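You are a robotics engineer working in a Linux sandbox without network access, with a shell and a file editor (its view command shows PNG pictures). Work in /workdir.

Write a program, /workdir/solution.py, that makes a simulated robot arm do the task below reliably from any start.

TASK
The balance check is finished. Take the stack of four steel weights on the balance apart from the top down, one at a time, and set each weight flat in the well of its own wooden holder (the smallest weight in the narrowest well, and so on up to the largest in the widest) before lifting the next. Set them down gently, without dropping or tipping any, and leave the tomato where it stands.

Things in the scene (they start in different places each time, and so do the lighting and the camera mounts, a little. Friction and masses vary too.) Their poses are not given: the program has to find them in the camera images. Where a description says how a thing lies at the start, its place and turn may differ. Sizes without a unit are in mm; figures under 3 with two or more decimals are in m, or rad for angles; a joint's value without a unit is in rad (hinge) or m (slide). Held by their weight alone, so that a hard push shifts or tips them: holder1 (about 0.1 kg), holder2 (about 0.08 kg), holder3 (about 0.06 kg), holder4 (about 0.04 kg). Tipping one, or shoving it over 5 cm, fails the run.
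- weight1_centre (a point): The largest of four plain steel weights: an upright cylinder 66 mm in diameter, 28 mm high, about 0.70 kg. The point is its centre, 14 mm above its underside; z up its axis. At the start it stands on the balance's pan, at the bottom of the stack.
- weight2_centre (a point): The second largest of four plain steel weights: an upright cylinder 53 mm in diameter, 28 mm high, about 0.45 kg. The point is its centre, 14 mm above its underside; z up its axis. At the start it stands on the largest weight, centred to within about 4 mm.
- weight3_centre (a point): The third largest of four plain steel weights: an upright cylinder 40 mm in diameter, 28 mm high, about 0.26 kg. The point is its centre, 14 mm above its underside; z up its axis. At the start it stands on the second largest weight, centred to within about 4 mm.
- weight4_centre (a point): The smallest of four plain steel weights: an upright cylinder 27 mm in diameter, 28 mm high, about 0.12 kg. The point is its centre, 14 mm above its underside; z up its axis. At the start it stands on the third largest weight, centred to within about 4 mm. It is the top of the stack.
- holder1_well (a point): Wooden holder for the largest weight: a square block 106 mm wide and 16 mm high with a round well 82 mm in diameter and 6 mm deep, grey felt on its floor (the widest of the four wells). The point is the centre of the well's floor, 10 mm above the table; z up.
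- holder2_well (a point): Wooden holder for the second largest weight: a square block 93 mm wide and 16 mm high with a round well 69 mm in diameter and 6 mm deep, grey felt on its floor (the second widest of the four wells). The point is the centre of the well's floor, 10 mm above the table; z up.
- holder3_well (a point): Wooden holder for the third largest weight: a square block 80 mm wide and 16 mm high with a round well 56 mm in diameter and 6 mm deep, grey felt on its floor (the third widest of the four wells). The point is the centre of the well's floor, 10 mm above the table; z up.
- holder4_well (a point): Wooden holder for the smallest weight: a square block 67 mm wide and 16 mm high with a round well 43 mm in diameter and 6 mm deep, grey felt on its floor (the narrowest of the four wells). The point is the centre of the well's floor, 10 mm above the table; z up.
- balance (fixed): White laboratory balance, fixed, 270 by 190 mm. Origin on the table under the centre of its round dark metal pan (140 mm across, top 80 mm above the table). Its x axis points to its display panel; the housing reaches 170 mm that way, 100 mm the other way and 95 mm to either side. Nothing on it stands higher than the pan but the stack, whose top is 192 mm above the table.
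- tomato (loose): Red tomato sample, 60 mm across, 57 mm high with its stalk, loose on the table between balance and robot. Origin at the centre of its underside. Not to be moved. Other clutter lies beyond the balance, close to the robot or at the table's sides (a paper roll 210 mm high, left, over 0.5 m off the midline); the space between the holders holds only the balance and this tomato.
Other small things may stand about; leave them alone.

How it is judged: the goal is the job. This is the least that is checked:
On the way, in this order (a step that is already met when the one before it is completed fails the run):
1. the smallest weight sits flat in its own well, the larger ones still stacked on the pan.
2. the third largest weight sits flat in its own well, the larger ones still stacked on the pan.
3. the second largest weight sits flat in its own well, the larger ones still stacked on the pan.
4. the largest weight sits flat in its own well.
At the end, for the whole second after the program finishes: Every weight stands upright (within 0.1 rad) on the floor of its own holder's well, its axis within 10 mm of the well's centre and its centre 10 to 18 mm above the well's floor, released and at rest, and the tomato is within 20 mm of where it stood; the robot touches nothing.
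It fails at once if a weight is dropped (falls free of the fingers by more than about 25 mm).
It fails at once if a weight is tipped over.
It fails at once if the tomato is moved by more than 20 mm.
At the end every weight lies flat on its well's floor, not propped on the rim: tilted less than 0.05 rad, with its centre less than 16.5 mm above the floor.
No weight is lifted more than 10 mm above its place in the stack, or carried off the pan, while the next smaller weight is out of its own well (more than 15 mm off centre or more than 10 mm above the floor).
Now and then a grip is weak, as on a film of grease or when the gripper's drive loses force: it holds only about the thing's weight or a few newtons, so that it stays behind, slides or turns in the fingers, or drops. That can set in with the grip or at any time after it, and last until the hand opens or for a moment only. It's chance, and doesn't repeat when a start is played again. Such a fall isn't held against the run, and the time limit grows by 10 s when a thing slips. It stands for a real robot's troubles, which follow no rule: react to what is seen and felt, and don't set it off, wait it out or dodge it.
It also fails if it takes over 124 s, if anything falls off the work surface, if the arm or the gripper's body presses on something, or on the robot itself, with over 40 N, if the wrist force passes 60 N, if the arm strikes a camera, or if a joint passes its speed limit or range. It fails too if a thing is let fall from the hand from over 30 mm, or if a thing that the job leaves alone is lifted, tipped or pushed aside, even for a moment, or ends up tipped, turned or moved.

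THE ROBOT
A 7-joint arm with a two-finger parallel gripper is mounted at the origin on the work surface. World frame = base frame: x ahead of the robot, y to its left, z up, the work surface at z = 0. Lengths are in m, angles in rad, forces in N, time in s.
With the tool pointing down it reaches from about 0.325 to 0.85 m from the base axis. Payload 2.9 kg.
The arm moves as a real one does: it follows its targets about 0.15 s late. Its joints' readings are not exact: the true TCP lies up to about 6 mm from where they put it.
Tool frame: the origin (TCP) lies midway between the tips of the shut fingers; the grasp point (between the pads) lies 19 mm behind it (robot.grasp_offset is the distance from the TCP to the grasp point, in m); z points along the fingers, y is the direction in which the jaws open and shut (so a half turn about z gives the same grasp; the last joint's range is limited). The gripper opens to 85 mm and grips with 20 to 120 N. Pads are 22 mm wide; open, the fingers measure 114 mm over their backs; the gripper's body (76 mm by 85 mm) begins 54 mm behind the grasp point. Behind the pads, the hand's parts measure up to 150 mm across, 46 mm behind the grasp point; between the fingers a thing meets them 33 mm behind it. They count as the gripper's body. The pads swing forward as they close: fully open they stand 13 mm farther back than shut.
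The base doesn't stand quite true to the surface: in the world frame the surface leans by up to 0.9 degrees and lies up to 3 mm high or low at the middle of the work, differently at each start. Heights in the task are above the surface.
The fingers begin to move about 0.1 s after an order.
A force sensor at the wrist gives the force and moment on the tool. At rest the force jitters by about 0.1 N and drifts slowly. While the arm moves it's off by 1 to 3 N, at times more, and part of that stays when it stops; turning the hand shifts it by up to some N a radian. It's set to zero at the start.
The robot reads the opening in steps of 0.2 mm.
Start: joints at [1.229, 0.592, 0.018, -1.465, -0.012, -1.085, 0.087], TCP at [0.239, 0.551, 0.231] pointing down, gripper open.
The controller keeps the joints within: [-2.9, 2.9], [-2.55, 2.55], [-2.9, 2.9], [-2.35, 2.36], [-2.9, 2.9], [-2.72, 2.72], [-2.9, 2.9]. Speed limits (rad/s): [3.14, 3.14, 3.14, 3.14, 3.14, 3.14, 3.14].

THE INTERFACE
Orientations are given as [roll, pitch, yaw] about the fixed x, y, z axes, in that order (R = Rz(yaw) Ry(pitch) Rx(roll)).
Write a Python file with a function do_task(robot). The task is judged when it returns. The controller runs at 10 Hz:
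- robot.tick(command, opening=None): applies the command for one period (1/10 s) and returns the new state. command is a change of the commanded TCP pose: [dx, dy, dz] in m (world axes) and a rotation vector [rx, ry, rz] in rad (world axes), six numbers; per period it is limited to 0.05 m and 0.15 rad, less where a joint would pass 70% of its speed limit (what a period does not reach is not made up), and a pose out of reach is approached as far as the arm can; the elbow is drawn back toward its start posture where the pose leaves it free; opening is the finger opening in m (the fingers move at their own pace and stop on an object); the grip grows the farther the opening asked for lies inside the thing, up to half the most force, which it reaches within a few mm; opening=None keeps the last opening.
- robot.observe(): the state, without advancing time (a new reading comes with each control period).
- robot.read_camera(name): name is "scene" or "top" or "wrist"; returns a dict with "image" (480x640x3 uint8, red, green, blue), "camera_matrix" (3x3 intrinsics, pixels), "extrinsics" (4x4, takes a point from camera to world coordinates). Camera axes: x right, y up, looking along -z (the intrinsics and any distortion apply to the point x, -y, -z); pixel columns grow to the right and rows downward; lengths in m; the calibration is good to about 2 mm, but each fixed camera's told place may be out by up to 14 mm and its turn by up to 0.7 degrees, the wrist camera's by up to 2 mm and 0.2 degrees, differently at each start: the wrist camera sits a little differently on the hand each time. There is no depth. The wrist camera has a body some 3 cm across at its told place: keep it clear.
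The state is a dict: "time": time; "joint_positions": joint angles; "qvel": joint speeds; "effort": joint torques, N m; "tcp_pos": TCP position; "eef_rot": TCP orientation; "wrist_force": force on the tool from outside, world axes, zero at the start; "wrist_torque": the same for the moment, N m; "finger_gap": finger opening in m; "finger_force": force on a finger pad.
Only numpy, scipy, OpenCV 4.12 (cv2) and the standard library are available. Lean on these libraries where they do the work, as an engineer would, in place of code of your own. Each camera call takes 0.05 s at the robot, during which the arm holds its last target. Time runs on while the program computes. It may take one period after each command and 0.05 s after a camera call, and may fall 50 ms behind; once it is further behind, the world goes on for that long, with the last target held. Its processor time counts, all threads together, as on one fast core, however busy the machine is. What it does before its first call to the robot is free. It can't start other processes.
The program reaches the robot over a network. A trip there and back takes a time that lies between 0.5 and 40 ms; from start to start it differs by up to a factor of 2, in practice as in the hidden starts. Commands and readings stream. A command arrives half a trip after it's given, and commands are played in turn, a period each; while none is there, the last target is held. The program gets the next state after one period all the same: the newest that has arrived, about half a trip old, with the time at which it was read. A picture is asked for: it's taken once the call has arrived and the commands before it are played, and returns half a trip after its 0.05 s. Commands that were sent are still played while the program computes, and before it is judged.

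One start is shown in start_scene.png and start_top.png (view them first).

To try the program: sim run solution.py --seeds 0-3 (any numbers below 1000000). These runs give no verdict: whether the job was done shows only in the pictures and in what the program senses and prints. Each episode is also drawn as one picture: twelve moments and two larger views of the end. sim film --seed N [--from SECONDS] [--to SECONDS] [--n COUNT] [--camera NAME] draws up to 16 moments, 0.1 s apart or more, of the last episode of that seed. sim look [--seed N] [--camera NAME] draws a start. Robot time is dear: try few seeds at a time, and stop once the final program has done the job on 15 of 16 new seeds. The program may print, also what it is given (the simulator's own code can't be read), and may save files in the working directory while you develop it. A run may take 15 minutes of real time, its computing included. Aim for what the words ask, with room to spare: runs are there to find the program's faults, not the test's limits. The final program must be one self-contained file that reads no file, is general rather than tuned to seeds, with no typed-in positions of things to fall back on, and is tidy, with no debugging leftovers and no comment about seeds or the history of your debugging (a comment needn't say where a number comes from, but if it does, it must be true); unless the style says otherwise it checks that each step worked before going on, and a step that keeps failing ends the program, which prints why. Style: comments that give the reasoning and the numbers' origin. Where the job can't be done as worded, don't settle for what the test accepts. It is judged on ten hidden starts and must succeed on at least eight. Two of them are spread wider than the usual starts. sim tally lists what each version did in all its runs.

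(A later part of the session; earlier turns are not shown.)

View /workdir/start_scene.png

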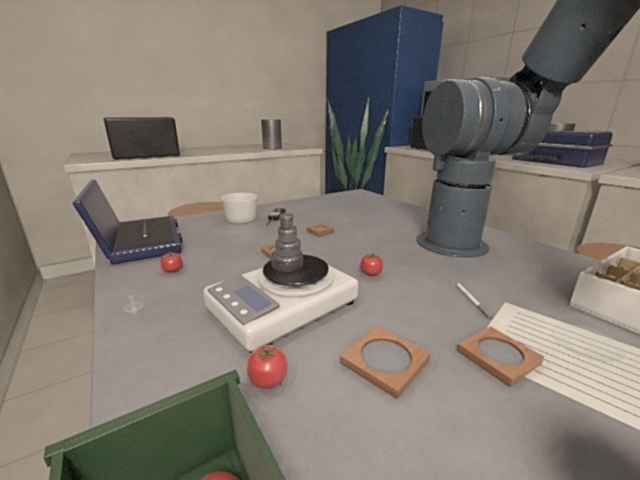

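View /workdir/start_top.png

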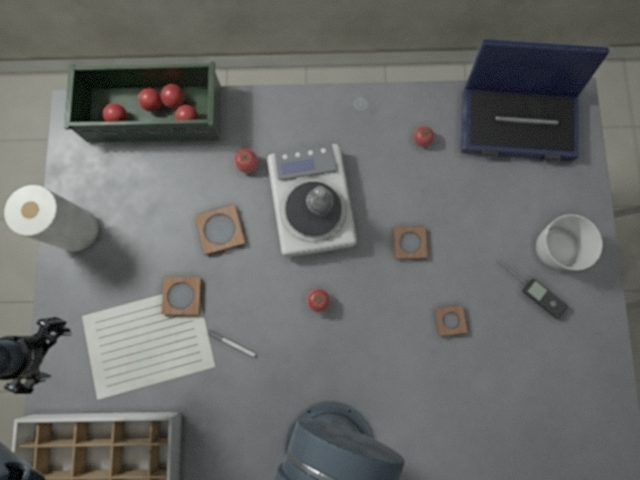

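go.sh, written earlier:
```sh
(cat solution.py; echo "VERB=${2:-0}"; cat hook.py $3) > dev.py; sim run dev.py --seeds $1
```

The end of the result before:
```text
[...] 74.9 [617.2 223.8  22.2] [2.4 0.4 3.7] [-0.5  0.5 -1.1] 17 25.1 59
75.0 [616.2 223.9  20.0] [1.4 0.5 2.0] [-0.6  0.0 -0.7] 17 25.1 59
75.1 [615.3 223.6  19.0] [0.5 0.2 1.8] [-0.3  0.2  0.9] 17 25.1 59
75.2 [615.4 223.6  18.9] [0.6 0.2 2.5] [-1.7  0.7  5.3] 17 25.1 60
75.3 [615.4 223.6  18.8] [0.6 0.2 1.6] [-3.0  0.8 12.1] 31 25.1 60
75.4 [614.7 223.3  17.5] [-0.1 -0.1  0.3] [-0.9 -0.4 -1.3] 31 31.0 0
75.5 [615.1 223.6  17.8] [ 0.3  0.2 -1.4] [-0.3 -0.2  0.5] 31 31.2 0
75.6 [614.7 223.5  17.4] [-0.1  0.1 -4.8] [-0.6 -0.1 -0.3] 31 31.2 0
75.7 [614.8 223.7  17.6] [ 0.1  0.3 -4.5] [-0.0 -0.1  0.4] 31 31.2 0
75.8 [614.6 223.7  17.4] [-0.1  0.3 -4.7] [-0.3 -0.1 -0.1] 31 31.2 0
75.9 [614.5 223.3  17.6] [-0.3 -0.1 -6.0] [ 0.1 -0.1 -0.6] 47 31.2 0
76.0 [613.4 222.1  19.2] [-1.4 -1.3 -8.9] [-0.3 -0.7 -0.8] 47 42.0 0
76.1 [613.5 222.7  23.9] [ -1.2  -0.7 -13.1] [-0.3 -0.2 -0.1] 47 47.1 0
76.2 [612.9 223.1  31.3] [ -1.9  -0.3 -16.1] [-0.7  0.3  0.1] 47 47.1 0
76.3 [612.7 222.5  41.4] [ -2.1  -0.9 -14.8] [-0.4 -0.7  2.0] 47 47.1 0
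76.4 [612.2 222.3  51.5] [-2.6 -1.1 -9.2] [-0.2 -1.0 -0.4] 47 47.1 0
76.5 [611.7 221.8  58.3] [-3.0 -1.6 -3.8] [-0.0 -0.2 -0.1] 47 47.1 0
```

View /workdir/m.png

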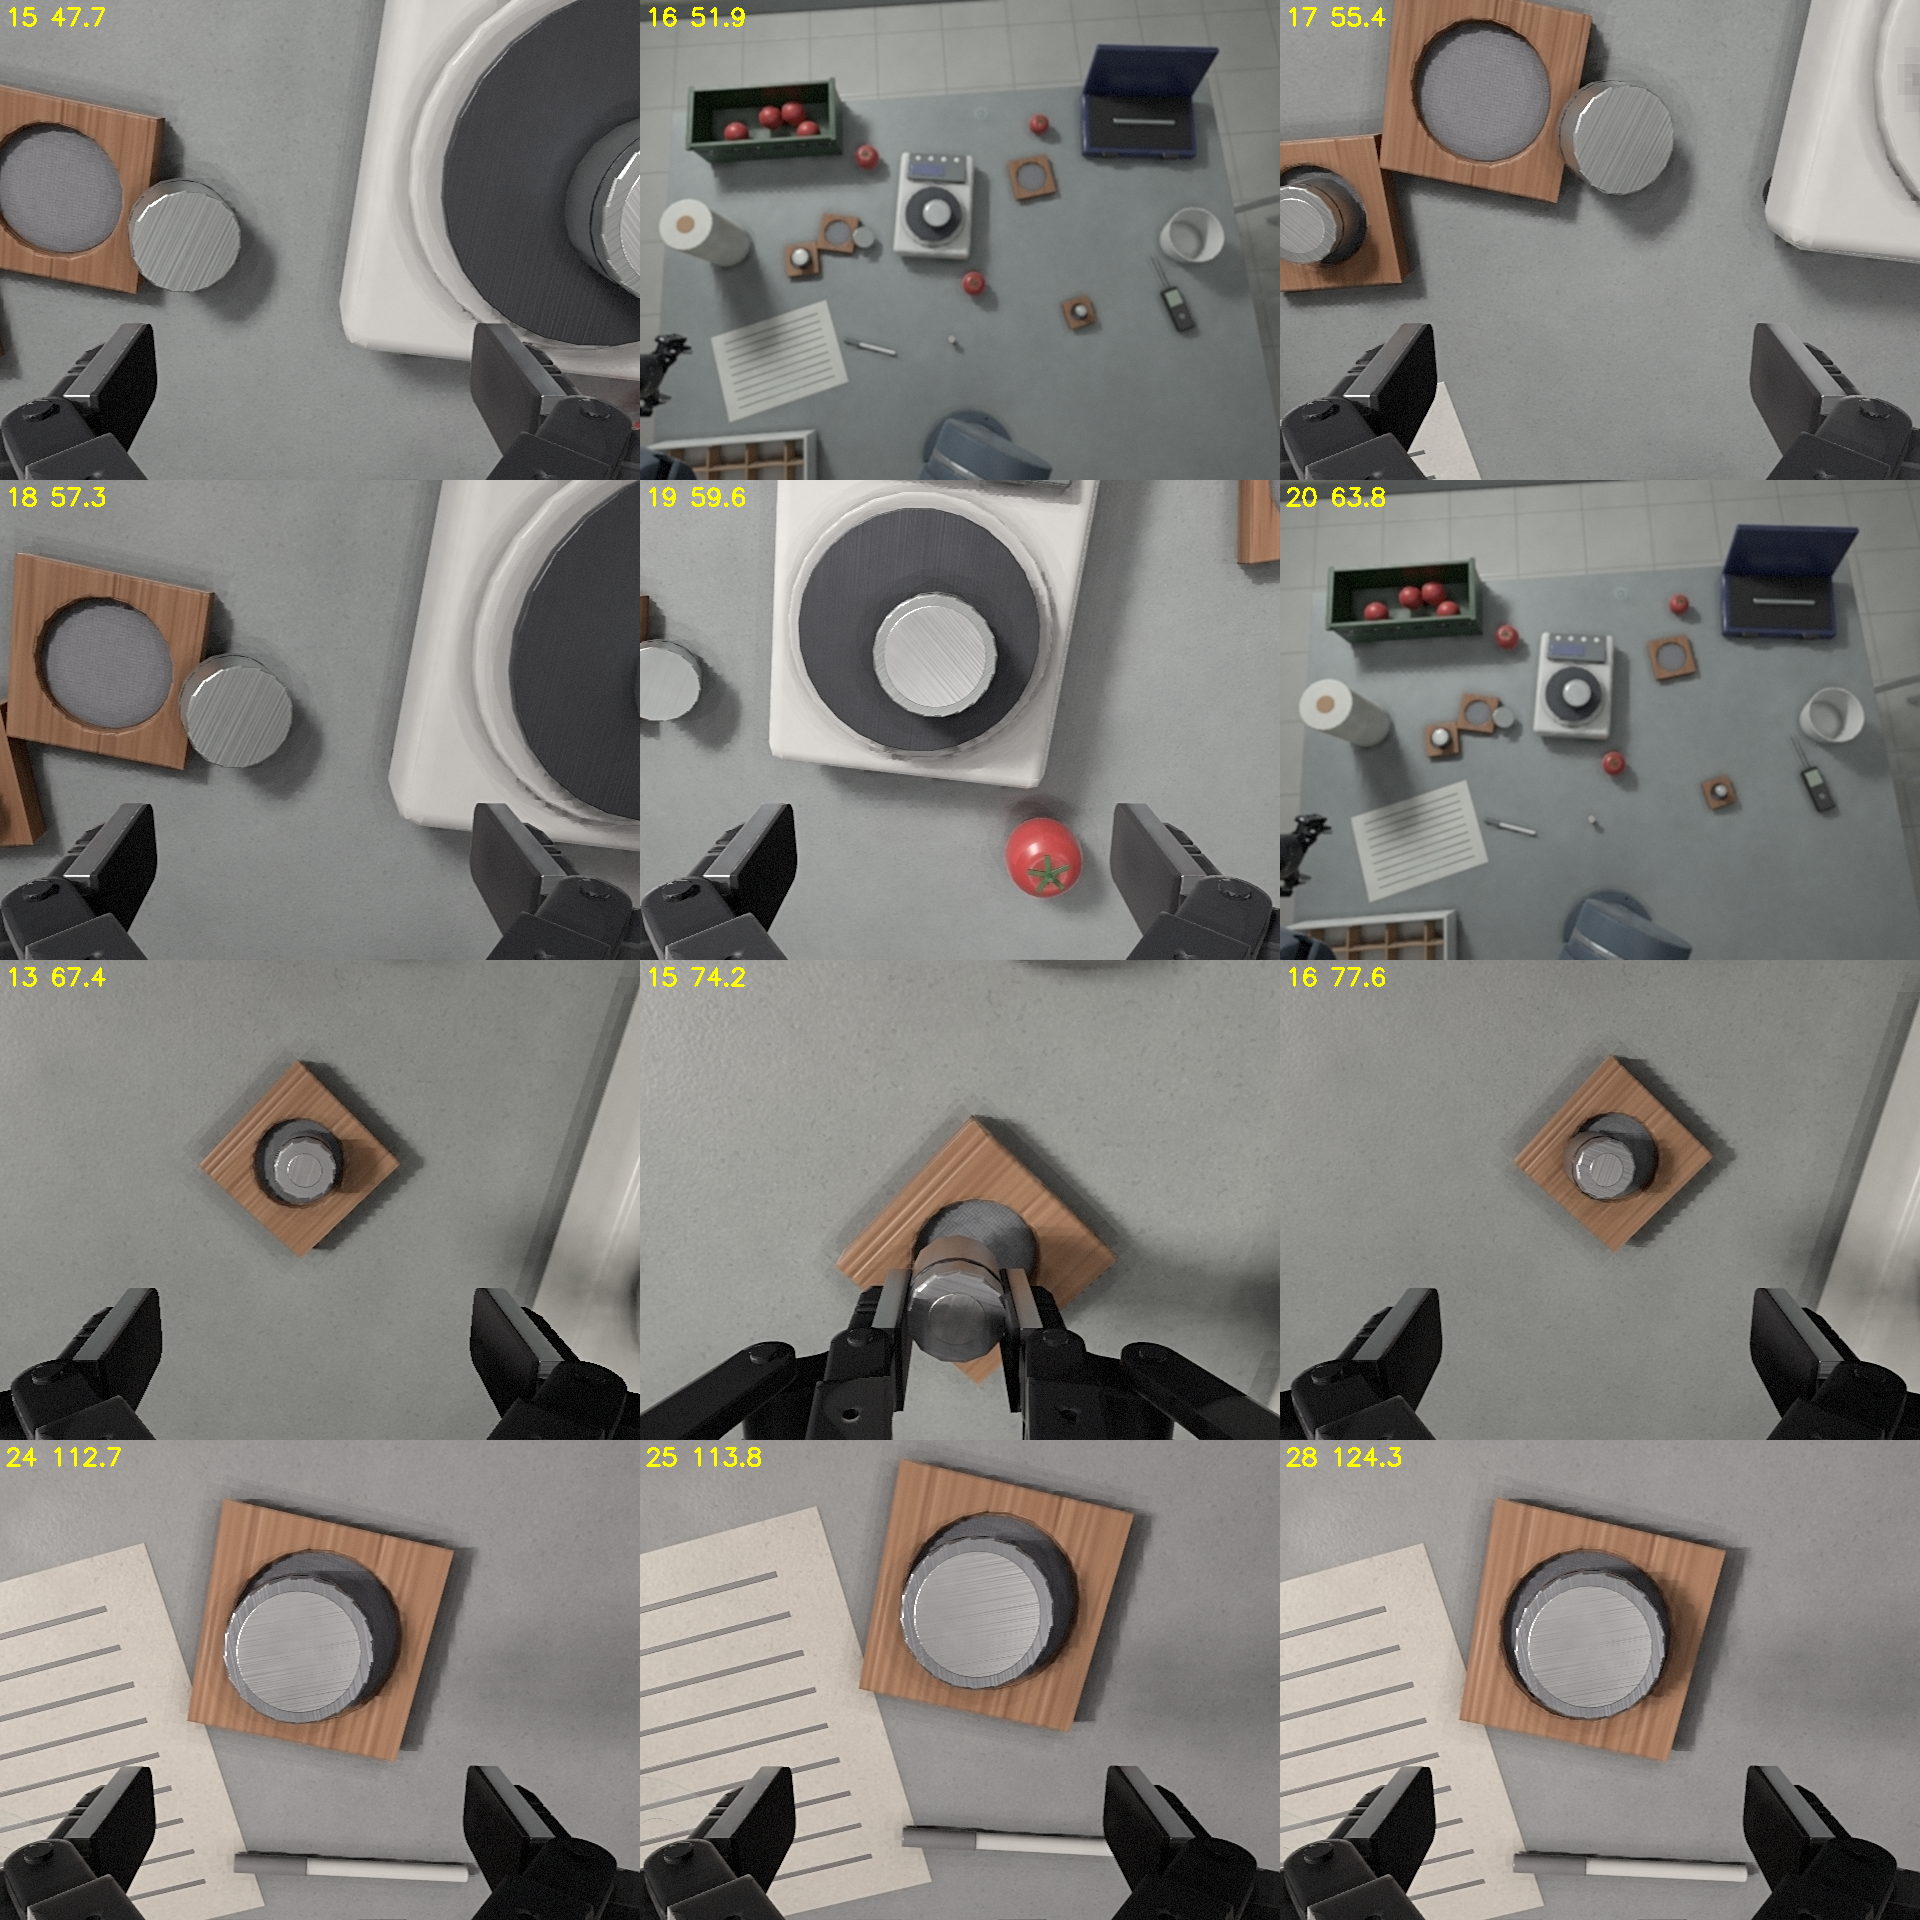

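```bash
cd /workdir; python3 - <<'E'
from ed import *
span("def circle_support","def measure_lying",'''def ring_support(view, centre, ring):
    """How well edges run along a level ring: 1 at best, near 0 on plain or streaky ground.

    Neighbouring radii count too, as a thin line has its slopes on either side.
    """
    radial = directions(len(ring))
    rings = ring + np.linspace(-0.0006, 0.0006, 7)[:, None, None] * radial
    along = at_height(turn(radial, np.pi / 2), 0.0)
    return view.alignment(centre + at_height(rings, 0.0), along).mean(axis=1).max()


def fit_face(view, k, start, tilted):
    """Fit the rim and the disc of weight k; their size gives the height. A tilted face
    looks oval, which takes two more unknowns. Gives the centre and each ring's support."""
    radii = np.repeat([RIM_RADIUS[k], DISC_RADIUS[k]], 72)
    normals = np.tile(directions(72), (2, 1))
    doubled = np.tile(directions(36), (4, 1))  # the normals at twice their angle

    def shape(p):
        return radii * (1 + doubled @ p[3:] - np.hypot(*p[3:])) if tilted else radii

    face = np.r_[start, 0.0, 0.0] if tilted else start
    for reach in (0.003, 0.002, 0.0012) if tilted else (0.002, 0.0012):
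        pixels = view.edges(view.grey, face[:3] + at_height(normals * shape(face)[:, None], 0.0),
                            normals, reach, 0)
        face, _ = robust_fit(lambda p: distance(view.on_plane(pixels, p[2]), p) - shape(p), face)
    rings = np.split(normals * shape(face)[:, None], 2)
    return face[:3], *(ring_support(view, face[:3], ring) for ring in rings)


def measure_weight(view, k, guess, span, tilted=False):
    """Pose of weight k if its upper face lies within span of the guess, else None.

    A filter finds places where edges run along the top's two circles. The band and the
    weights below make near misses, so the three best are fitted and compared.
    """
    step = 0.0005
    grey, grid = view.plan(view.grey, guess, span + DIAMETER[k] / 2, step)
    cos, sin = edge_field(grey)
    r, angle = polar_grid(RIM_RADIUS[k] + 0.002, step)
    kernel = sum(np.exp(-0.5 * ((r - radius) / step)**2) / radius
                 for radius in (RIM_RADIUS[k], DISC_RADIUS[k]))
    score = (cv2.filter2D(cos, -1, kernel * np.cos(2 * angle))
             + cv2.filter2D(sin, -1, kernel * np.sin(2 * angle)))
    score[distance(grid, guess) > span] = -np.inf
    poses = []
    for _ in range(3):
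        start = grid[peak(score)]
        score[distance(grid, start) < 0.002] = -np.inf
        top, rim, disc = fit_face(view, k, start, tilted)
        # In the pictures tried, true rims scored over 0.5 and true discs over 0.4, while
        # a plain underside scored about 0.05 for a disc. A lone rim must be a clear one.
        if abs(top[2] - guess[2]) < 0.012:
            if rim > 0.45 and disc > 0.3:
                poses.append(Pose(top, UPRIGHT, (rim + disc) / 2))
            elif rim > 0.6 and disc < 0.18:
                poses.append(Pose(top, UPSIDE_DOWN, 0.6 * rim))
        if poses and poses[-1].score > CERTAIN:
            break
    return best_of(poses)


''')
rep("def peak(score):",'''def best_of(poses):
    return max(filter(None, poses), key=lambda pose: pose.score, default=None)


def peak(score):''')
rep('"upside down", "on its side"\n','''"upside down", "on its side"
# Match scores: in the pictures tried, false matches to an upright weight reached 0.5.
CREDIBLE, CERTAIN = 0.53, 0.62
''')
rep("pose.score > 0.62","pose.score > CERTAIN")
rep("return max(poses, key=lambda pose: pose.score, default=None)","return best_of(poses)")
rep('''upright one (up to about 0.5), so
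        the readings compete, unless''','''upright one, so the readings
        compete, unless''')
rep('''                break
        yield pose
''','''                break
        yield pose
        # Propped on a holder, its centre is some 10 mm higher than on the table.
        yield measure_weight(view, k, at_height(near, levels[-1] + HEIGHT + 0.010), span, True)
''')
span("        view = self.arm.look()\n        for slide","    def carry",'''        view, position = self.arm.look(), self.arm.position
        pose = best_of(measure_weight(view, k, position + offset - slide * UP, 0.008)
                       for slide in (0, 0.006, 0.012))
        if pose and pose.lie == UPRIGHT and pose.score > CREDIBLE:
            return pose.point - position
        return None

''')
span('''        for view in self.views_of(at_height(self.stack, self.stack_top(k)),''',"    def likely_places",'''        pose = None
        for view in self.views_of(at_height(self.stack, self.stack_top(k)),
                                  self.holders[k].yaw, 0.05):
            # At first the stack's place is known only as the pan's, and that roughly.
            pose = best_of([pose, self.on_balance(view, k, 0.03 if k else 0.08)])
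            if pose and pose.score > CREDIBLE:
                break
        if not pose:
            return self.search(k, self.stack)
        self.stack = pose.point
        return pose

''')
rep('''        Gives True if it was seen to hang level in the fingers just before it was set down.
''','''        Gives True if it was seen to hang level in the fingers, and held firmly since.
''')
rep('''        seen = self.in_hand(k, offset)
        self.set_down(seated - (offset if seen is None else seen))
        return seen is not None''','''        level = seen is not None and self.arm.firm
        seen = self.in_hand(k, offset)
        self.set_down(seated - (offset if seen is None else seen))
        return level or seen is not None''')
rep("    return pose[:4] if share > 0.5 and abs(pose[2] - FLOOR_HEIGHT) < 0.020 else None","    found = score.max() > 0.4 and share > 0.4  # a weight may hide much of the well's edge\n    global DBG; DBG=(score.max(),share)\n    return pose[:4] if found and abs(pose[2] - FLOOR_HEIGHT) < 0.020 else None")
save()
E
cat > t7.py <<'E'
import solution
from solution import *
import pickle,glob,time
np.set_printoptions(precision=2,suppress=True,linewidth=150)
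H=[];sc=[]
for f in sorted(glob.glob('d/r_*')):
    L,S,C=pickle.load(open(f,'rb'));done=set()
    for j,(n,i,a,kw,o) in enumerate(C):
        v=View(S[i][2])
        if n=='measure_holder': p=measure_holder(v,*a);H.append((*solution.DBG,p[2]*1e3))
        if n=='measure_weight' and a[2]<=.015 and i not in done:
            done.add(i);p=best_of(measure_weight(v,a[0],a[1]-d*UP,.008) for d in (0,.006,.012))
            sc.append(p.score if p else 0)
            if not p or p.score<.62 or np.abs(p.point-a[1]).max()>.0035: print(f,i,a[0],p and ((p.point-a[1])*1e3,p.lie,round(p.score,2)))
print(len(sc),np.sort(H,0)[:4],np.max(H,0))
L,S,C=pickle.load(open('d/r_99411.pkl','rb'))
for i in (15,17,18):
    v=View(S[i][2]);g=at_height(v.on_plane(np.array([320,200]),.04),.04);print(measure_weight(v,2,g,.12,True))
E
python3 t7.py
```

```text
d/r_13837.pkl 10 1 (array([ -1.07,  -0.52, -17.01]), 'upright', np.float64(0.68))
d/r_31515.pkl 7 0 (array([1.56, 1.31, 3.52]), 'upright', np.float64(0.76))
d/r_82551.pkl 11 1 (array([-0.72, -1.97, -5.35]), 'upright', np.float64(0.73))
d/r_90002.pkl 6 0 (array([ 0.67, -0.77,  1.82]), 'upright', np.float64(0.62))
d/r_90002.pkl 14 0 (array([ 2.64, -3.41,  3.99]), 'upright', np.float64(0.53))
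d/r_90002.pkl 15 0 (array([ 3.  , -3.46,  4.34]), 'upright', np.float64(0.54))
94 [[0.74 0.49 1.63]
 [0.74 0.73 2.52]
 [0.75 0.78 3.14]
 [0.75 0.78 3.28]] [ 0.81  0.99 15.69]
None
Pose(point=array([0.55, 0.24, 0.04]), lie='upside down', score=np.float64(0.4310369622798878), bearing=0.0)
None
```

```bash
cd /workdir; python3 - <<'E'
from solution import *
import pickle
np.set_printoptions(precision=1,suppress=True,linewidth=150)
L,S,C=pickle.load(open('d/r_90002.pkl','rb'));ims=[]
for n,i,a,kw,o in C:
    if i in(13,14,15,16,6):
        print(n,i,a[1]*1e3,None if o is None else o*1e3,S[i][1]['tcp_pos']*1e3)
        if n=='measure_weight' and i in(6,14,15) and o is not None:
            v=View(S[i][2]);im=cv2.resize(v.rgb[270:420,240:390,::-1],None,fx=4,fy=4,interpolation=cv2.INTER_CUBIC)
            for r in (RIM_RADIUS[0],DISC_RADIUS[0]):
                for u in v.project(o+at_height(directions(24)*r,0.)): cv2.circle(im,((u-[240,270]+.5)*4).astype(int),2,(0,255,255),-1)
            ims.append(im);print(fit_face(v,0,a[1],False)[0]*1e3,fit_face(v,0,a[1],False)[1:])
cv2.imwrite('m.png',np.hstack(ims))
E
```

View /workdir/m.png

```text
measure_weight 6 [565.2  23.4 204.5] [565.8  22.7 206.2] [565.3  23.  187.8]
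[565.9  22.7 206.3] (np.float64(0.6050826327803436), np.float64(0.6305295909098452))
measure_holder 13 [620.4 223.7   4.9] [616.9 225.    5.3 793.7] [599.1 219.8 111.7]
measure_weight 13 [616.9 225.   33.3] [618.1 223.1  28.4] [599.1 219.8 111.7]
measure_weight 14 [617.2 222.5  48.8] None [617.6 219.2  33.4]
measure_weight 14 [617.2 222.5  42.8] None [617.6 219.2  33.4]
measure_weight 14 [617.2 222.5  36.8] None [617.6 219.2  33.4]
measure_weight 15 [616.7 223.   49.3] [619.5 219.5  53.4] [617.3 219.8  33.9]
[617.4 222.2  51. ] (np.float64(0.29178586073836044), np.float64(0.1078612430647811))
measure_holder 16 [616.9 225.    5.3] [617.2 212.9   5.7 808.4] [597.4 223.2 114.1]
measure_weight 16 [617.2 212.9  33.7] [615.3 217.4  25.9] [597.4 223.2 114.1]
```

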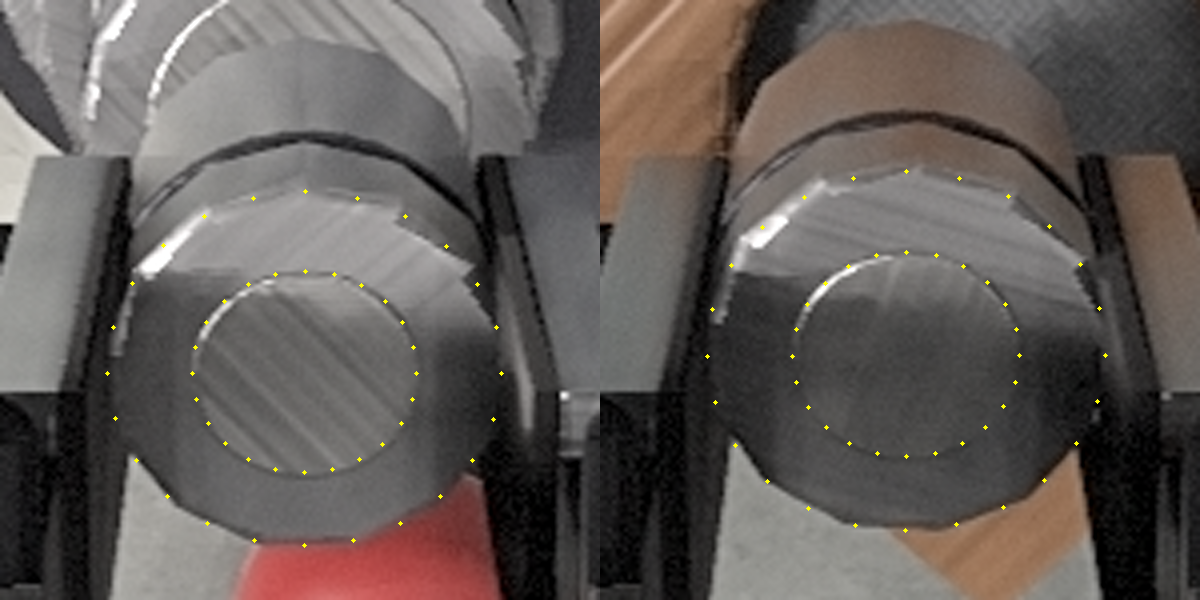

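```bash
cd /workdir; python3 - <<'E'
from ed import *
rep("    global DBG; DBG=(score.max(),share)\n","")
rep("CREDIBLE, CERTAIN = 0.53, 0.62","CREDIBLE, CERTAIN = 0.5, 0.62")
rep("reached 0.5.","scored about 0.4\n# and most true ones over 0.6.")
span("    def resync","    def move(",'''    def resync(self, share):
        """At rest, draw the remembered target toward the pose read, by a share of the way.

        The controller does not tell its target, and drops what a period cannot reach.
        """
        self.target = self.target + share * (self.position - self.target)
        self.aim = Rotation.from_rotvec(share * (self.rotation * self.aim.inv()).as_rotvec()) * self.aim

''')
rep('''ROLL_HEIGHT + 0.05), settle=False)
        arm.resync()''','''ROLL_HEIGHT + 0.05))
        arm.resync(1)''')
rep('''rate=0.7, settle=False)
            arm.resync()
''','''rate=0.7)
            if np.linalg.norm(arm.position - arm.target) > 0.008:  # a joint could not keep up
                arm.resync(1)
''')
rep('''                          aim=aim, opening=OPEN)
''','''                          aim=aim, opening=OPEN)
        self.arm.resync(0.25)  # only in part, as the arm at rest wanders by up to 3 mm
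''')
span("            if self.plausible(k, pose):","        return best_of(poses)\n\n    def readings",'''            pose = self.grounded(view, k, pose)
            if pose and pose.score > CERTAIN:
                return pose
            poses.append(pose)
''')
span("    def plausible","    def find_on_stack",'''    def grounded(self, view, k, pose):
        """The find resting on its support; None if it has none or is another weight."""
        if pose.lie != UPRIGHT and k < 3 and distance(pose.point, self.stack) < DIAMETER[3] / 2:
            return None
        if any(distance(pose.point, self.holders[j].well) < WELL_RADIUS[j] for j in range(k)):
            return None
        rise = DIAMETER[k] / 2 if pose.lie == ON_SIDE else HEIGHT
        for level in self.supports(pose.point, 0.005):
            if abs(pose.point[2] - rise - level) < 0.014:
                # A weight's own size has put it up to 8 mm too low in the pictures
                # tried. It may be propped above its support, but not sunk into it.
                z = max(pose.point[2], level + rise)
                return replace(pose, point=view.along_ray(pose.point, z))
        return None

''')
rep("return Pose(at_height(view.on_plane(view.project(pose.point), z), z), UPRIGHT, pose.score)","return replace(pose, point=view.along_ray(pose.point, z))")
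rep("    def sample(",'''    def along_ray(self, point, z):
        """The point at height z that looks the same as the given one."""
        return at_height(self.on_plane(self.project(point), z), z)

    def sample(''')
rep("import dataclass\n","import dataclass, replace\n")
rep('''    kernel = sum(np.exp(-0.5 * ((r - radius) / step)**2) / radius''','''    blur = 0.0012 if tilted else step
    kernel = sum(np.exp(-0.5 * ((r - radius) / blur)**2) / radius''')
save()
E
python3 - <<'E'
from solution import *
import pickle
L,S,C=pickle.load(open('d/r_99411.pkl','rb'))
for i,u in ((15,(185,236)),(17,(338,137)),(18,(238,232))):
    v=View(S[i][2]);g=at_height(v.on_plane(np.array(u),.04),.04);print(measure_weight(v,2,g,.12,True),fit_face(v,2,g,True),fit_face(v,2,g,False))
print([c[4][2] for c in C if c[0]=='measure_holder'])
E
```

```text
None (array([0.5559844 , 0.22736024, 0.05983908]), np.float64(0.7588997954547385), np.float64(0.1920321396150414)) (array([0.55288733, 0.23028212, 0.04584843]), np.float64(0.5805693866478245), np.float64(0.15989287007068903))
None (array([0.54785355, 0.23582371, 0.04424217]), np.float64(0.6982124553533896), np.float64(0.176322183508944)) (array([0.54773248, 0.23577867, 0.04242985]), np.float64(0.6603753519141667), np.float64(0.19549496926256418))
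None (array([0.55301368, 0.23179815, 0.05137276]), np.float64(0.7189657605938731), np.float64(0.15191250785654883)) (array([0.55163192, 0.23247459, 0.04352218]), np.float64(0.5430393660573158), np.float64(0.16368986816702655))
[np.float64(0.009280975618816826), np.float64(0.011359413807993185), np.float64(0.014761072089197781), np.float64(0.009603257448889293), np.float64(0.0088451592570328), np.float64(0.009204323698290372)]
```

```bash
cd /workdir; python3 - <<'E'
from ed import *
span("        # In the pictures tried, true rims","        if poses and poses[-1]",'''        if abs(top[2] - guess[2]) > (0.025 if tilted else 0.012):
            continue
        if tilted:  # an oval's size tells its height too poorly
            top = view.along_ray(top, guess[2])
        # In the pictures tried, true rims scored over 0.5 and true discs over 0.4, while
        # a plain underside scored up to 0.2 for a disc. A lone rim must be a clear one.
        if rim > 0.45 and disc > 0.3:
            poses.append(Pose(top, UPRIGHT, (rim + disc) / 2))
        elif rim > 0.6 and disc < 0.25:
            poses.append(Pose(top, UPSIDE_DOWN, 0.6 * rim))
''')
save()
E
sh go.sh 12 "0;DROPK=2;DROPN=5" inj.py; sh go.sh 13 "0;DROPK=0;DROPN=15" inj.py; sed -n '/^class Arm/,$p' solution.py | head -c 27000
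```

```text
seed 12: ran (112.31 s, 9.51 s of it while the program computed)
  peaks (forces smoothed over 0.04 s; joint_speed as a share of its limit): {'wrist_N': 22.95, 'joint_speed': 0.27}
  printed:
    25.0 s: the smallest weight is upright, 3.3 mm from its well's centre.
    38.3 s: the third largest weight is upright, 2.5 mm from its well's centre.
    45.1 s: the second largest weight slipped out of the fingers.
    53.8 s: the second largest weight is upright, 12.1 mm from its well's centre.
    57.3 s: the second largest weight was not between the fingers.
    85.7 s: the second largest weight is upright, 13.1 mm from its well's centre.
    88.8 s: the second largest weight was not between the fingers.
    91.2 s: the second largest weight is upright, 10.9 mm from its well's centre.
    95.1 s: the second largest weight was not between the fingers.
    97.6 s: the second largest weight is upright, 12.3 mm from its well's centre.
    101.5 s: the second largest weight was not between the fingers.
    103.9 s: the second largest weight is upright, 11.8 mm from its well's centre.
    108.0 s: the second largest weight was not between the fingers.
    110.5 s: the second largest weight is upright, 12.2 mm from its well's centre.
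    Stopped: the second largest weight is not in its well after 6 attempts.
    rec 99411 weak [32.1]
seed 12 drawn, picture: /workdir/pics/film_27_12.png
1 run
seed 13: ran (98.39 s, 3.08 s of it while the program computed)
  peaks (forces smoothed over 0.04 s; joint_speed as a share of its limit): {'wrist_N': 30.27, 'joint_speed': 0.41}
  printed:
    20.1 s: the smallest weight slipped out of the fingers.
    24.5 s: the smallest weight is upside down, 132.3 mm from its well's centre.
    30.1 s: the smallest weight was held too weakly.
    35.2 s: the smallest weight is upside down, 131.9 mm from its well's centre.
    40.2 s: the smallest weight was held too weakly.
    45.2 s: the smallest weight is upside down, 133.3 mm from its well's centre.
      67.8 measure_lying_weight 13 0 (array([ 331.3, -374.4,   24.2]), 'on its side', np.float64(-2.9321531433504737))
      67.8 measure_lying_weight 13 0 (array([ 331.3, -374.4,   24.2]), 'on its side', np.float64(-2.9321531433504737))
    67.3 s: the smallest weight is on its side, 3.4 mm from its well's centre.
    90.2 s: the smallest weight is upright, 3.3 mm from its well's centre.
    94.6 s: the smallest weight was held too weakly.
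    97.0 s: the smallest weight is upright, 4.6 mm from its well's centre.
    Stopped: the smallest weight is not in its well after 6 attempts.
    rec 42597 weak [29.5, 39.8, 94.2]
seed 13 drawn, picture: /workdir/pics/film_28_13.png
1 run
class Arm:
    """Smooth moves on top of robot.tick, with a watch on the grip and the wrist force."""

    def __init__(self, robot):
        self.robot = robot
        self.state = robot.observe()
        self.target = self.position  # commands are changes, so their sum is kept here
        self.aim = self.rotation
        self.held = None  # diameter of the weight in the fingers

    @property
    def position(self):
        return np.array(self.state["tcp_pos"])

    @property
    def rotation(self):
        return Rotation.from_euler("xyz", self.state["eef_rot"])

    @property
    def firm(self):
        return self.state["finger_force"] > FIRM_GRIP

    def look(self, camera="wrist"):
        return View(self.robot.read_camera(camera))

    def step(self, target=None, aim=None, opening=None):
        target = self.target if target is None else target
        aim = self.aim if aim is None else aim
        change = np.r_[target - self.target, (aim * self.aim.inv()).as_rotvec()]
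        self.state = self.robot.tick(change, opening)
        self.target, self.aim = target, aim
        # A grip reads 2 mm under the diameter; empty fingers run on to 10 mm under it.
        if self.held and self.state["finger_gap"] < self.held - 0.007:
            self.held = None
            raise Mishap("slipped out of the fingers")

    def settle(self):
        """Wait out the arm's 0.15 s lag, and a little longer if it is over 1 mm off."""
        for n in range(5):
            self.step()
            if n >= 2 and np.linalg.norm(self.position - self.target) < 0.001:
                return

    def resync(self, share):
        """At rest, draw the remembered target toward the pose read, by a share of the way.

        The controller does not tell its target, and drops what a period cannot reach.
        """
        self.target = self.target + share * (self.position - self.target)
        self.aim = Rotation.from_rotvec(share * (self.rotation * self.aim.inv()).as_rotvec()) * self.aim

    def move(self, *waypoints, aim=None, speed=0.35, rate=1.0, opening=None, settle=True):
        """Follow the waypoints at an even pace, turning to aim on the way, and settle."""
        points = np.vstack([self.target, *waypoints])
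        along = np.r_[0, np.cumsum(np.linalg.norm(np.diff(points, axis=0), axis=1) + 1e-9)]
        first = self.aim
        swing = ((first if aim is None else aim) * first.inv()).as_rotvec()
        # Turns at 1 rad/s stay well under the joints' limit. Smoothing over half a
        # second gives gentle starts and stops, and rounds corners by under 20 mm.
        count = int(max(along[-1] / speed, np.linalg.norm(swing) / rate) / PERIOD) + 1
        share = np.linspace(0, 1, count + 1)
        tracks = [share] + [np.interp(share * along[-1], along, axis) for axis in points.T]
        window = np.array([1, 2, 3, 2, 1]) / 9
        tracks = [np.convolve(np.pad(t, (3, 4), "edge"), window, "valid") for t in tracks]
        for row in np.transpose(tracks):
            self.step(row[1:], Rotation.from_rotvec(row[0] * swing) * first, opening)
        if settle:
            self.settle()

    def set_fingers(self, opening):
        """Order an opening and wait until the fingers have stopped."""
        self.held = None
        self.step(opening=opening)
        self.step()  # they start 0.1 s after the order
        for _ in range(15):
            gap = self.state["finger_gap"]
            self.step()
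            if abs(self.state["finger_gap"] - gap) < 0.0003:
                return

    def sink(self, lowest, speed, force):
        """Go straight down; stop and give True if the upward force grows by so much."""
        before = self.state["wrist_force"][2]
        heights = np.arange(self.target[2], lowest, -speed * PERIOD)[1:]
        for z in [*heights, lowest, lowest, lowest]:  # the arm arrives two periods late
            self.step(at_height(self.target, z))
            if self.state["wrist_force"][2] - before > force:
                return True
        return False

    def ease_off(self, opening=None):
        """After a touch: the target has run ahead of the arm and would press on."""
        self.step(at_height(self.target, self.position[2] + 0.001), opening=opening)


# ---------------------------------------------------------------- the job

class Job:
    def __init__(self, robot):
        self.arm = arm = Arm(robot)
        # The hand starts beside the paper roll and only 20 mm higher: rise first.
        arm.move(at_height(arm.target, ROLL_HEIGHT + 0.05))
        arm.resync(1)
        # From here the arm hides nothing from the top camera. The picture is kept, as
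        # a later one from the same pose shows where a fallen weight has rolled.
        self.parked = arm.target, arm.aim
        for _ in range(3):
            self.overview = arm.look("top")
            self.spotted = spot_holders(self.overview)
            if self.spotted:
                break
        else:
            raise Failure("the top camera does not show four holders")
        self.holders = [Holder(well) for well in self.spotted]
        self.pan, self.balance_angle = spot_balance(self.overview)
        self.stack = self.pan  # the stack's place; the first look at it corrects this
        self.tomatoes = spot_tomatoes(self.overview)
        self.placed = 0  # weights in their wells, and so the index of the one in work

    def run(self):
        for k in sorted(range(4), key=lambda k: -self.holders[k].well[1]):  # left to right
            holder = self.holders[k]
            holder.yaw = self.clear_yaw(holder.well + TIP_CLEARANCE * UP, k)
            self.survey_holder(k)
        # The surveyed holders reveal the top camera's error.
        shift = np.mean([h.well - s for h, s in zip(self.holders, self.spotted)], axis=0)
        self.overview.eye = self.overview.eye + shift
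        self.tomatoes = self.tomatoes + shift[:2]
        for k in range(4):
            self.transfer(k)
            self.placed += 1

    # -- keeping clear

    def stack_top(self, k):
        """Height of weight k's top while it is in the stack."""
        return self.pan[2] + (4 - k) * HEIGHT

    def obstacles(self):
        """Points along the upper edges of the known things."""
        square, _ = square_outline(20)
        ring = directions(24)
        housing = turn(square * HOUSING_HALF + [HOUSING_SHIFT, 0], self.balance_angle)
        points = [at_height(self.pan[:2] + housing, self.pan[2] - PAN_HEIGHT + HOUSING_HEIGHT),
                  self.pan + at_height(ring * PAN_RADIUS, 0.0),
                  np.linspace([0.3, ROLL_Y, ROLL_HEIGHT], [0.9, ROLL_Y, ROLL_HEIGHT], 60)]
        points += [at_height(t + ring * TOMATO_RADIUS, TOMATO_HEIGHT) for t in self.tomatoes]
        for k, holder in enumerate(self.holders):
            points.append(holder.well
                          + at_height(turn(square * HOLDER_HALF[k], holder.angle), WELL_DEPTH))
            if k < self.placed:
                points.append(holder.well + at_height(ring * DIAMETER[k] / 2, HEIGHT))
            elif k > self.placed:
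                points.append(at_height(self.stack[:2] + ring * DIAMETER[k] / 2, self.stack_top(k)))
        return np.vstack(points)

    def room(self, tips, yaw, width):
        """Clearance of the upright hand, opened for a width, with its tips at a point."""
        points = self.obstacles() - tips
        points = points[points[:, 2] > 0]
        (x, y), z = turn(points[:, :2], -yaw).T, points[:, 2]
        # The hand's stated sizes by height above the tips: fingers, linkage, and on one
        # side the camera, whose told place is 69 mm out and 141 mm up.
        across = np.interp(z, [0.02, 0.05], [width / 2 + 0.025, 0.075])
        behind = np.interp(z, [0.02, 0.06], [0.014, 0.040])
        ahead = np.where(z > 0.11, 0.085, behind)
        return np.max([x - ahead, -x - behind, np.abs(y) - across], axis=0).min(initial=1.0)

    def clear_yaw(self, tips, k, liked=0.0):
        """The turn of the hand nearest the liked one with 25 mm of room, else the roomiest."""
        def merit(yaw):
            return min(self.room(tips, yaw, DIAMETER[k]), 0.025) - 0.001 * abs(yaw - liked)

        return max(np.radians(np.arange(-85, 86, 5)), key=merit)

    def clear_lean(self, point):
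        """The yaw at which the hand has most room to lean back by LEAN from a point."""
        points = self.obstacles()
        back = np.linspace(0.08, WRIST_LENGTH, 20)[:, None]

        def merit(yaw):
            spine = point - back * pointing_down(yaw, LEAN).apply(UP)
            # Taken to thicken from 50 mm in radius at the hand to 90 mm at the wrist.
            room = np.min(cdist(spine, points) - np.interp(back, [0.08, WRIST_LENGTH], [0.05, 0.09]))
            # The wrist should stay well inside the ring that the arm reaches.
            strain = abs(distance(spine[-1], np.zeros(2)) - np.mean(REACH))
            return min(room, 0.02) - 0.01 * strain - max(strain - 0.17, 0)

        return max(azimuth(point) + np.radians(np.arange(-130, 131, 5)), key=merit)

    def travel(self, goal, aim):
        """Move the empty hand, rising over whatever the straight way passes."""
        here = self.arm.target
        if distance(goal, self.stack) < 0.11:  # half the hand plus half the stack
            goal = at_height(goal, max(goal[2], self.stack_top(self.placed) + 0.02))
        line = np.linspace(here, goal, 30)
        level = max(here[2], goal[2])
        if distance(here, goal) > 0.15:
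            level = max(level, 0.15)  # about twice the height of the tomato or the balance
        if distance(line, self.pan).min() < 0.16:  # pan's radius, half the hand, a margin
            level = max(level, self.stack_top(self.placed) + 0.04)
        if line[:, 1].max() > ROLL_Y - 0.09 and (aim * self.arm.aim.inv()).magnitude() > 0.1:
            # Turning sweeps the camera around at 85 mm: by the roll, do it above it.
            level = max(level, ROLL_HEIGHT + 0.03)
            self.arm.move(at_height(here, level), opening=OPEN, settle=False)
            self.arm.move(at_height(goal, level), aim=aim, settle=False)
            self.arm.move(goal)
        else:
            self.arm.move(at_height(line[1], level), at_height(line[-2], level), goal,
                          aim=aim, opening=OPEN)
        self.arm.resync(0.25)  # only in part, as the arm at rest wanders by up to 3 mm

    def views_of(self, point, yaw, height):
        """Wrist pictures of a point, from a new angle each time another is wanted.

        With the TCP 20 mm short of the point it appears mid-picture, clear of the fingers.
        """
        for offset in ([-0.02, 0], [-0.035, 0.015], [-0.005, -0.015]):
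            goal = point + at_height(turn(offset, yaw), height)
            self.travel(goal, pointing_down(yaw))
            yield self.arm.look()

    # -- measuring

    def survey_holder(self, k):
        """Measure holder k from close by; give the picture."""
        holder = self.holders[k]
        for view in self.views_of(holder.well, holder.yaw, 0.11):
            pose = measure_holder(view, k, holder.well)
            if pose is not None:
                holder.well, holder.angle, holder.surveyed = pose[:3], pose[3], True
                return view
        raise Failure(f"the wrist camera cannot make out the {NAMES[k]} holder")

    def supports(self, near, span):
        """Heights, highest first, of what a weight could rest on within span of a point."""
        table = min((h.well for h in self.holders), key=lambda w: distance(w, near))[2] - FLOOR_HEIGHT
        levels = []
        if distance(near, self.pan) < PAN_RADIUS + span:
            levels += [self.stack_top(k) for k in range(self.placed + 1, 5)]
        local = turn((near - self.pan)[:2], -self.balance_angle) - [HOUSING_SHIFT, 0]
        if np.all(np.abs(local) < HOUSING_HALF + span):
            levels.append(self.pan[2] - PAN_HEIGHT + HOUSING_HEIGHT)
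        if np.any(distance([h.well for h in self.holders], near) < HOLDER_HALF + span):
            levels.append(table + FLOOR_HEIGHT)
        return levels + [table]

    def on_balance(self, view, k, span):
        """Weight k standing upright on the rest of the stack, or None."""
        pan = measure_pan(view, self.pan)
        if pan is None:
            return None
        self.pan = pan
        z = self.stack_top(k)
        pose = measure_weight(view, k, at_height(self.stack, z), span)
        if not pose or pose.lie != UPRIGHT:
            return None
        # The wide pan tells the height better than the narrow weight does.
        return replace(pose, point=view.along_ray(pose.point, z))

    def recognise(self, view, k, near, span):
        """Weight k, however it rests within span of a point; or None.

        A lying weight passes for a poor match to an upright one, so the readings
        compete, unless one is so good that the rest can be spared.
        """
        poses = []
        for pose in filter(None, self.readings(view, k, near, span)):
            pose = self.grounded(view, k, pose)
            if pose and pose.score > CERTAIN:
                return pose
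            poses.append(pose)
        return best_of(poses)

    def readings(self, view, k, near, span):
        """Try the ways in which weight k may rest, likeliest and cheapest first."""
        if distance(near, self.stack) < 0.04:
            yield self.on_balance(view, k, 0.04)
        levels = self.supports(near, span)
        for level in levels:
            yield measure_weight(view, k, at_height(near, level + HEIGHT), span)
        # Lying, its outline tells little of its height: take that from where it is.
        pose = None
        for reach in (min(span, 0.04), 0.012):
            place = pose.point if pose else near
            level = min(self.supports(place, 0)[0], self.pan[2])
            pose = measure_lying_weight(view, k, at_height(place, level + DIAMETER[k] / 2), reach)
            if not pose:
                break
        yield pose
        # Propped on a holder, its centre is some 10 mm higher than on the table.
        yield measure_weight(view, k, at_height(near, levels[-1] + HEIGHT + 0.010), span, True)

    def grounded(self, view, k, pose):
        """The find resting on its support; None if it has none or is another weight."""
        if pose.lie != UPRIGHT and k < 3 and distance(pose.point, self.stack) < DIAMETER[3] / 2:
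            return None
        if any(distance(pose.point, self.holders[j].well) < WELL_RADIUS[j] for j in range(k)):
            return None
        rise = DIAMETER[k] / 2 if pose.lie == ON_SIDE else HEIGHT
        for level in self.supports(pose.point, 0.005):
            if abs(pose.point[2] - rise - level) < 0.014:
                # A weight's own size has put it up to 8 mm too low in the pictures
                # tried. It may be propped above its support, but not sunk into it.
                z = max(pose.point[2], level + rise)
                return replace(pose, point=view.along_ray(pose.point, z))
        return None

    def find_on_stack(self, k):
        """Weight k, which should now be the top of the stack."""
        pose = None
        for view in self.views_of(at_height(self.stack, self.stack_top(k)),
                                  self.holders[k].yaw, 0.05):
            # At first the stack's place is known only as the pan's, and that roughly.
            pose = best_of([pose, self.on_balance(view, k, 0.03 if k else 0.08)])
            if pose and pose.score > CREDIBLE:
                break
        if not pose:
            return self.search(k, self.stack)
        self.stack = pose.point
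        return pose

    def likely_places(self, near):
        """Where to seek a weight: where it was last, then wherever the table has changed."""
        yield near
        for _ in range(2):  # it may still have been rolling the first time
            self.travel(*self.parked)
            places = []
            for pixel in spot_changes(self.overview, self.arm.look("top")):
                rough = at_height(self.overview.on_plane(pixel, HOUSING_HEIGHT), 0.0)
                z = min(self.supports(rough, 0)[0], self.pan[2]) + HEIGHT / 2
                place = at_height(self.overview.on_plane(pixel, z), z)
                # The weights already placed, and their shadows, are no news.
                if within_reach(place) and all(distance(place, h.well) > half + 0.01 for h, half
                                               in zip(self.holders, HOLDER_HALF[:self.placed])):
                    places.append(place)
            # The stack always looks changed, having lost this weight: try it last.
            yield from sorted(places[:3], key=lambda p: distance(p, self.pan) < PAN_RADIUS)

    def search(self, k, near):
        """Find weight k after a mishap. A second look, from above it, must agree."""
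        for place in self.likely_places(near):
            pose = None
            for _ in range(3):
                spot = at_height(place, self.supports(place, 0.01)[0] + HEIGHT)
                yaw = self.clear_yaw(spot + 0.07 * UP, 3, self.holders[k].yaw)
                view = next(self.views_of(spot, yaw, 0.06 if pose else 0.11))
                earlier, pose = pose, self.recognise(view, k, place, 0.025 if pose else 0.12)
                if not pose or not within_reach(pose.point):
                    break
                if earlier and earlier.lie == pose.lie and distance(pose.point, place) < 0.005:
                    return pose
                place = pose.point
        raise Failure(f"the {NAMES[k]} weight is not to be found within reach")

    def find_again(self, k, before, near):
        """Weight k after an attempt that ended near a point, well or badly."""
        holder = self.holders[k]
        if distance(near, holder.well) < 0.05:
            pose = self.recognise(self.survey_holder(k), k, holder.well, 0.04)
            if pose:
                return pose
        pose = self.search(k, near)
        if distance(pose.point, before.point) > 0.03:  # it fell, and may have struck a holder
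            way = np.linspace(near, pose.point, 20)
            for other in self.holders[k:]:
                other.surveyed &= bool(distance(way, other.well).min() > 0.12)
        if not holder.surveyed:
            self.survey_holder(k)
            self.travel(pose.point + 0.07 * UP, self.arm.aim)
        return pose

    # -- handling

    def grip(self, width, tips, summit, yaw, lean=0.0):
        """Grip a weight of this width, whose highest point is at summit; lift it 20 mm.

        Gives the TCP's position at the moment of the grip.
        """
        arm = self.arm
        opening = min(width + 0.022, OPEN)
        if self.room(tips, yaw, width) < LEAST_ROOM:
            raise Failure(f"there is no room for the hand around the {NAMES[self.placed]} weight")
        aim = pointing_down(yaw, lean)
        if (aim * arm.aim.inv()).magnitude() > 0.1 or arm.target[2] - summit > 0.06:
            arm.move(at_height(tips, arm.target[2]), aim=aim, opening=opening, settle=False)
        arm.move(at_height(tips, summit + 0.008 + 0.011 * abs(lean) - tip_setback(opening)), aim=aim,
                 speed=0.12, opening=opening)
        # Slow enough to stop in time should a fingertip land on something.
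        lowest = tips[2] - tip_setback(width)
        if arm.sink(lowest, 0.025, 5):
            stopped = arm.position
            # Back off far enough for the pads' forward swing as they close.
            arm.step(stopped + (0.003 + tip_setback(opening) - tip_setback(width)) * UP)
            arm.settle()
            if stopped[2] > lowest + 0.003:
                raise Mishap("could not be gripped, as a finger met something")
        arm.set_fingers(width - 0.010)  # well inside it, for the full 60 N
        if abs(arm.state["finger_gap"] - width) > 0.005:
            raise Mishap("was not between the fingers")
        arm.held = width
        gripped = arm.position
        for rise in (0.001, 0.002, 0.004, 0.005, 0.004, 0.003, 0.001, 0, 0):
            if not arm.firm:
                break
            arm.step(arm.target + rise * UP)
        if not arm.firm:
            self.put_back(gripped, "was held too weakly")
        return gripped

    def put_back(self, gripped, reason):
        """Return a badly held weight to its support, which is still right below it."""
        self.arm.ease_off()
        self.arm.sink(gripped[2], 0.025, 3)
        raise Mishap(reason)

    def in_hand(self, k, offset):
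        """The offset from the TCP to the held weight's top as seen now, or None."""
        view, position = self.arm.look(), self.arm.position
        pose = best_of(measure_weight(view, k, position + offset - slide * UP, 0.008)
                       for slide in (0, 0.006, 0.012))
        if pose and pose.lie == UPRIGHT and pose.score > CREDIBLE:
            return pose.point - position
        return None

    def carry(self, goal, hang, aim):
        """Take the TCP to the goal, keeping a weight that hangs so far below it about
        20 mm above what it passes, and no higher."""
        here = self.arm.target
        line = np.linspace(here, goal, 30)
        points = self.obstacles()
        gaps = cdist(line[:, :2], points[:, :2])
        under = (gaps < 0.075) & (points[:, 1] < ROLL_Y)  # within half the hand's width
        heights = np.where(under, points[:, 2], 0).max(axis=1) + 0.020 + hang
        # Rise at once to the highest level still to come, then keep above all steps down.
        heights = np.maximum.accumulate(np.maximum(heights, goal[2])[::-1])[::-1]
        last = np.flatnonzero(heights >= min(heights[0], self.pan[2] + 0.025 + hang))[-1]
        level = max(heights[0], here[2])
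        if level > here[2] + 0.005:
            self.arm.move(at_height(here, level), speed=0.2, settle=False)
        self.arm.move(at_height(line[last], level), at_height(goal, heights[min(last + 1, 29)]),
                      goal, aim=aim, speed=0.25)

    def set_down(self, seat):
        """Lower the weight until it bears; seat is where the TCP should then be.

        Contact is stiff, some 10 N a millimetre, hence the 8 mm/s.
        """
        self.arm.move(seat + 0.007 * UP, speed=0.05, settle=False)
        if not self.arm.sink(seat[2] - 0.012, 0.008, 3):
            raise Mishap("was not felt to touch down")

    def release(self):
        """Let go and back away. The fingers part only a little until they have drawn
        back 5 mm, since tips that reached into the well would jam and lift the holder."""
        arm = self.arm
        arm.held = None
        back = -arm.aim.apply(UP)
        opening = min(arm.state["finger_gap"] + 0.006, OPEN)
        arm.ease_off(opening)
        for rise in (0, 0.002, 0.003, 0, 0):
            arm.step(arm.target + rise * back)
        arm.move(arm.target + 0.04 * back, speed=0.15,
                 opening=min(opening + 0.016, OPEN), settle=False)

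    def move_upright(self, k, top):
        """Take the upright weight k from where it stands to its well.

        Gives True if it was seen to hang level in the fingers, and held firmly since.
        """
        holder = self.holders[k]
        tips = top + (TIP_CLEARANCE - HEIGHT) * UP
        yaw = self.clear_yaw(tips, k, holder.yaw)
        gripped = self.grip(DIAMETER[k], tips, top[2], yaw)
        offset = top - gripped
        seen = self.in_hand(k, offset)
        # Heights from the picture scatter by about 2 mm; 5 mm lower is a slide.
        if seen is not None and seen[2] < offset[2] - 0.005:
            self.put_back(gripped, "slid in the fingers")
        offset[:2] = turn(offset[:2], holder.yaw - yaw)
        seated = holder.well + HEIGHT * UP
        self.carry(seated - offset + 0.018 * UP, HEIGHT - offset[2], pointing_down(holder.yaw))
        level = seen is not None and self.arm.firm
        seen = self.in_hand(k, offset)
        self.set_down(seated - (offset if seen is None else seen))
        return level or seen is not None

    def move_lying(self, k, pose):
        """Take weight k by its ends and lay it in its well, where its flanks are free."""
        radius, centre = DIAMETER[k] / 2, pose.point
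        yaw = pose.bearing % np.pi - np.pi / 2  # jaws along its axis
        offset = centre - self.grip(HEIGHT, centre - 0.002 * UP, centre[2] + radius, yaw)
        seat = self.holders[k].well + (radius - offset[2]) * UP
        self.carry(seat + 0.018 * UP, radius, self.arm.aim)
        self.set_down(seat)

    def quarter_turn(self, k, pose):
        """Take a toppled weight to its well and turn it there: from upside down onto its
        side, or from its side onto its base.

        The hand turns it by 75 degrees. Put down on its lower edge it settles the last
        15 by itself, since even the largest on its side topples only beyond 23.
        """
        arm, well = self.arm, self.holders[k].well
        if pose.lie == ON_SIDE:
            centre, along, down = pose.point, HEIGHT / 2, DIAMETER[k] / 2
            # The last joint turns 2.9 rad either way from the arm's bearing. Where that
            # falls short, the closing jaws turn the weight the rest of the way.
            yaw = azimuth(centre) + np.clip(wrap(pose.bearing - azimuth(centre)), -2.7, 2.7)
        else:
            centre, along, down = pose.point - HEIGHT / 2 * UP, DIAMETER[k] / 2, HEIGHT / 2
            yaw = self.clear_yaw(centre, k)
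        self.unwind(centre, yaw)
        # The tips go 4 mm below the centre, and 3 mm toward what will be the upper
        # side, so that they clear the well's rim both before and after the turn.
        tips = centre + at_height(turn([0.003, 0], yaw), -0.004)
        gripped = self.grip(DIAMETER[k], tips, centre[2] + down, yaw, GRIP_LEAN)
        edge = centre + at_height(turn([-along, 0], yaw), -down) - gripped

        yaw = self.clear_lean(well)
        leaning = pointing_down(yaw, LEAN)
        seat = well + at_height(turn([down, 0], yaw), 0.0) - (leaning * arm.aim.inv()).apply(edge)
        self.unwind(centre, yaw - azimuth(well) + azimuth(centre))
        self.carry(seat + 0.07 * UP, np.hypot(along, down), pointing_down(yaw))
        arm.move(seat + 0.018 * UP, aim=leaning, rate=0.7)
        self.set_down(seat)
        arm.held = None
        arm.ease_off()
        for gap in np.linspace(-0.002, 0.002, 8):  # a fading grip brakes its swing
            arm.step(opening=DIAMETER[k] + gap)

    def unwind(self, point, yaw):
        """Rise clear above a point and turn to yaw, not through the last joint's stop."""
        arm = self.arm
        points = self.obstacles()
        level = points[distance(points, point) < 0.10, 2].max(initial=0.04) + 0.04
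        above = at_height(point, max(level, arm.target[2]))
        if level > arm.target[2]:
            arm.move(at_height(arm.target, level), settle=False)
        start, end = wrap(np.array([arm.aim.as_euler("xyz")[2], yaw]) - azim
```

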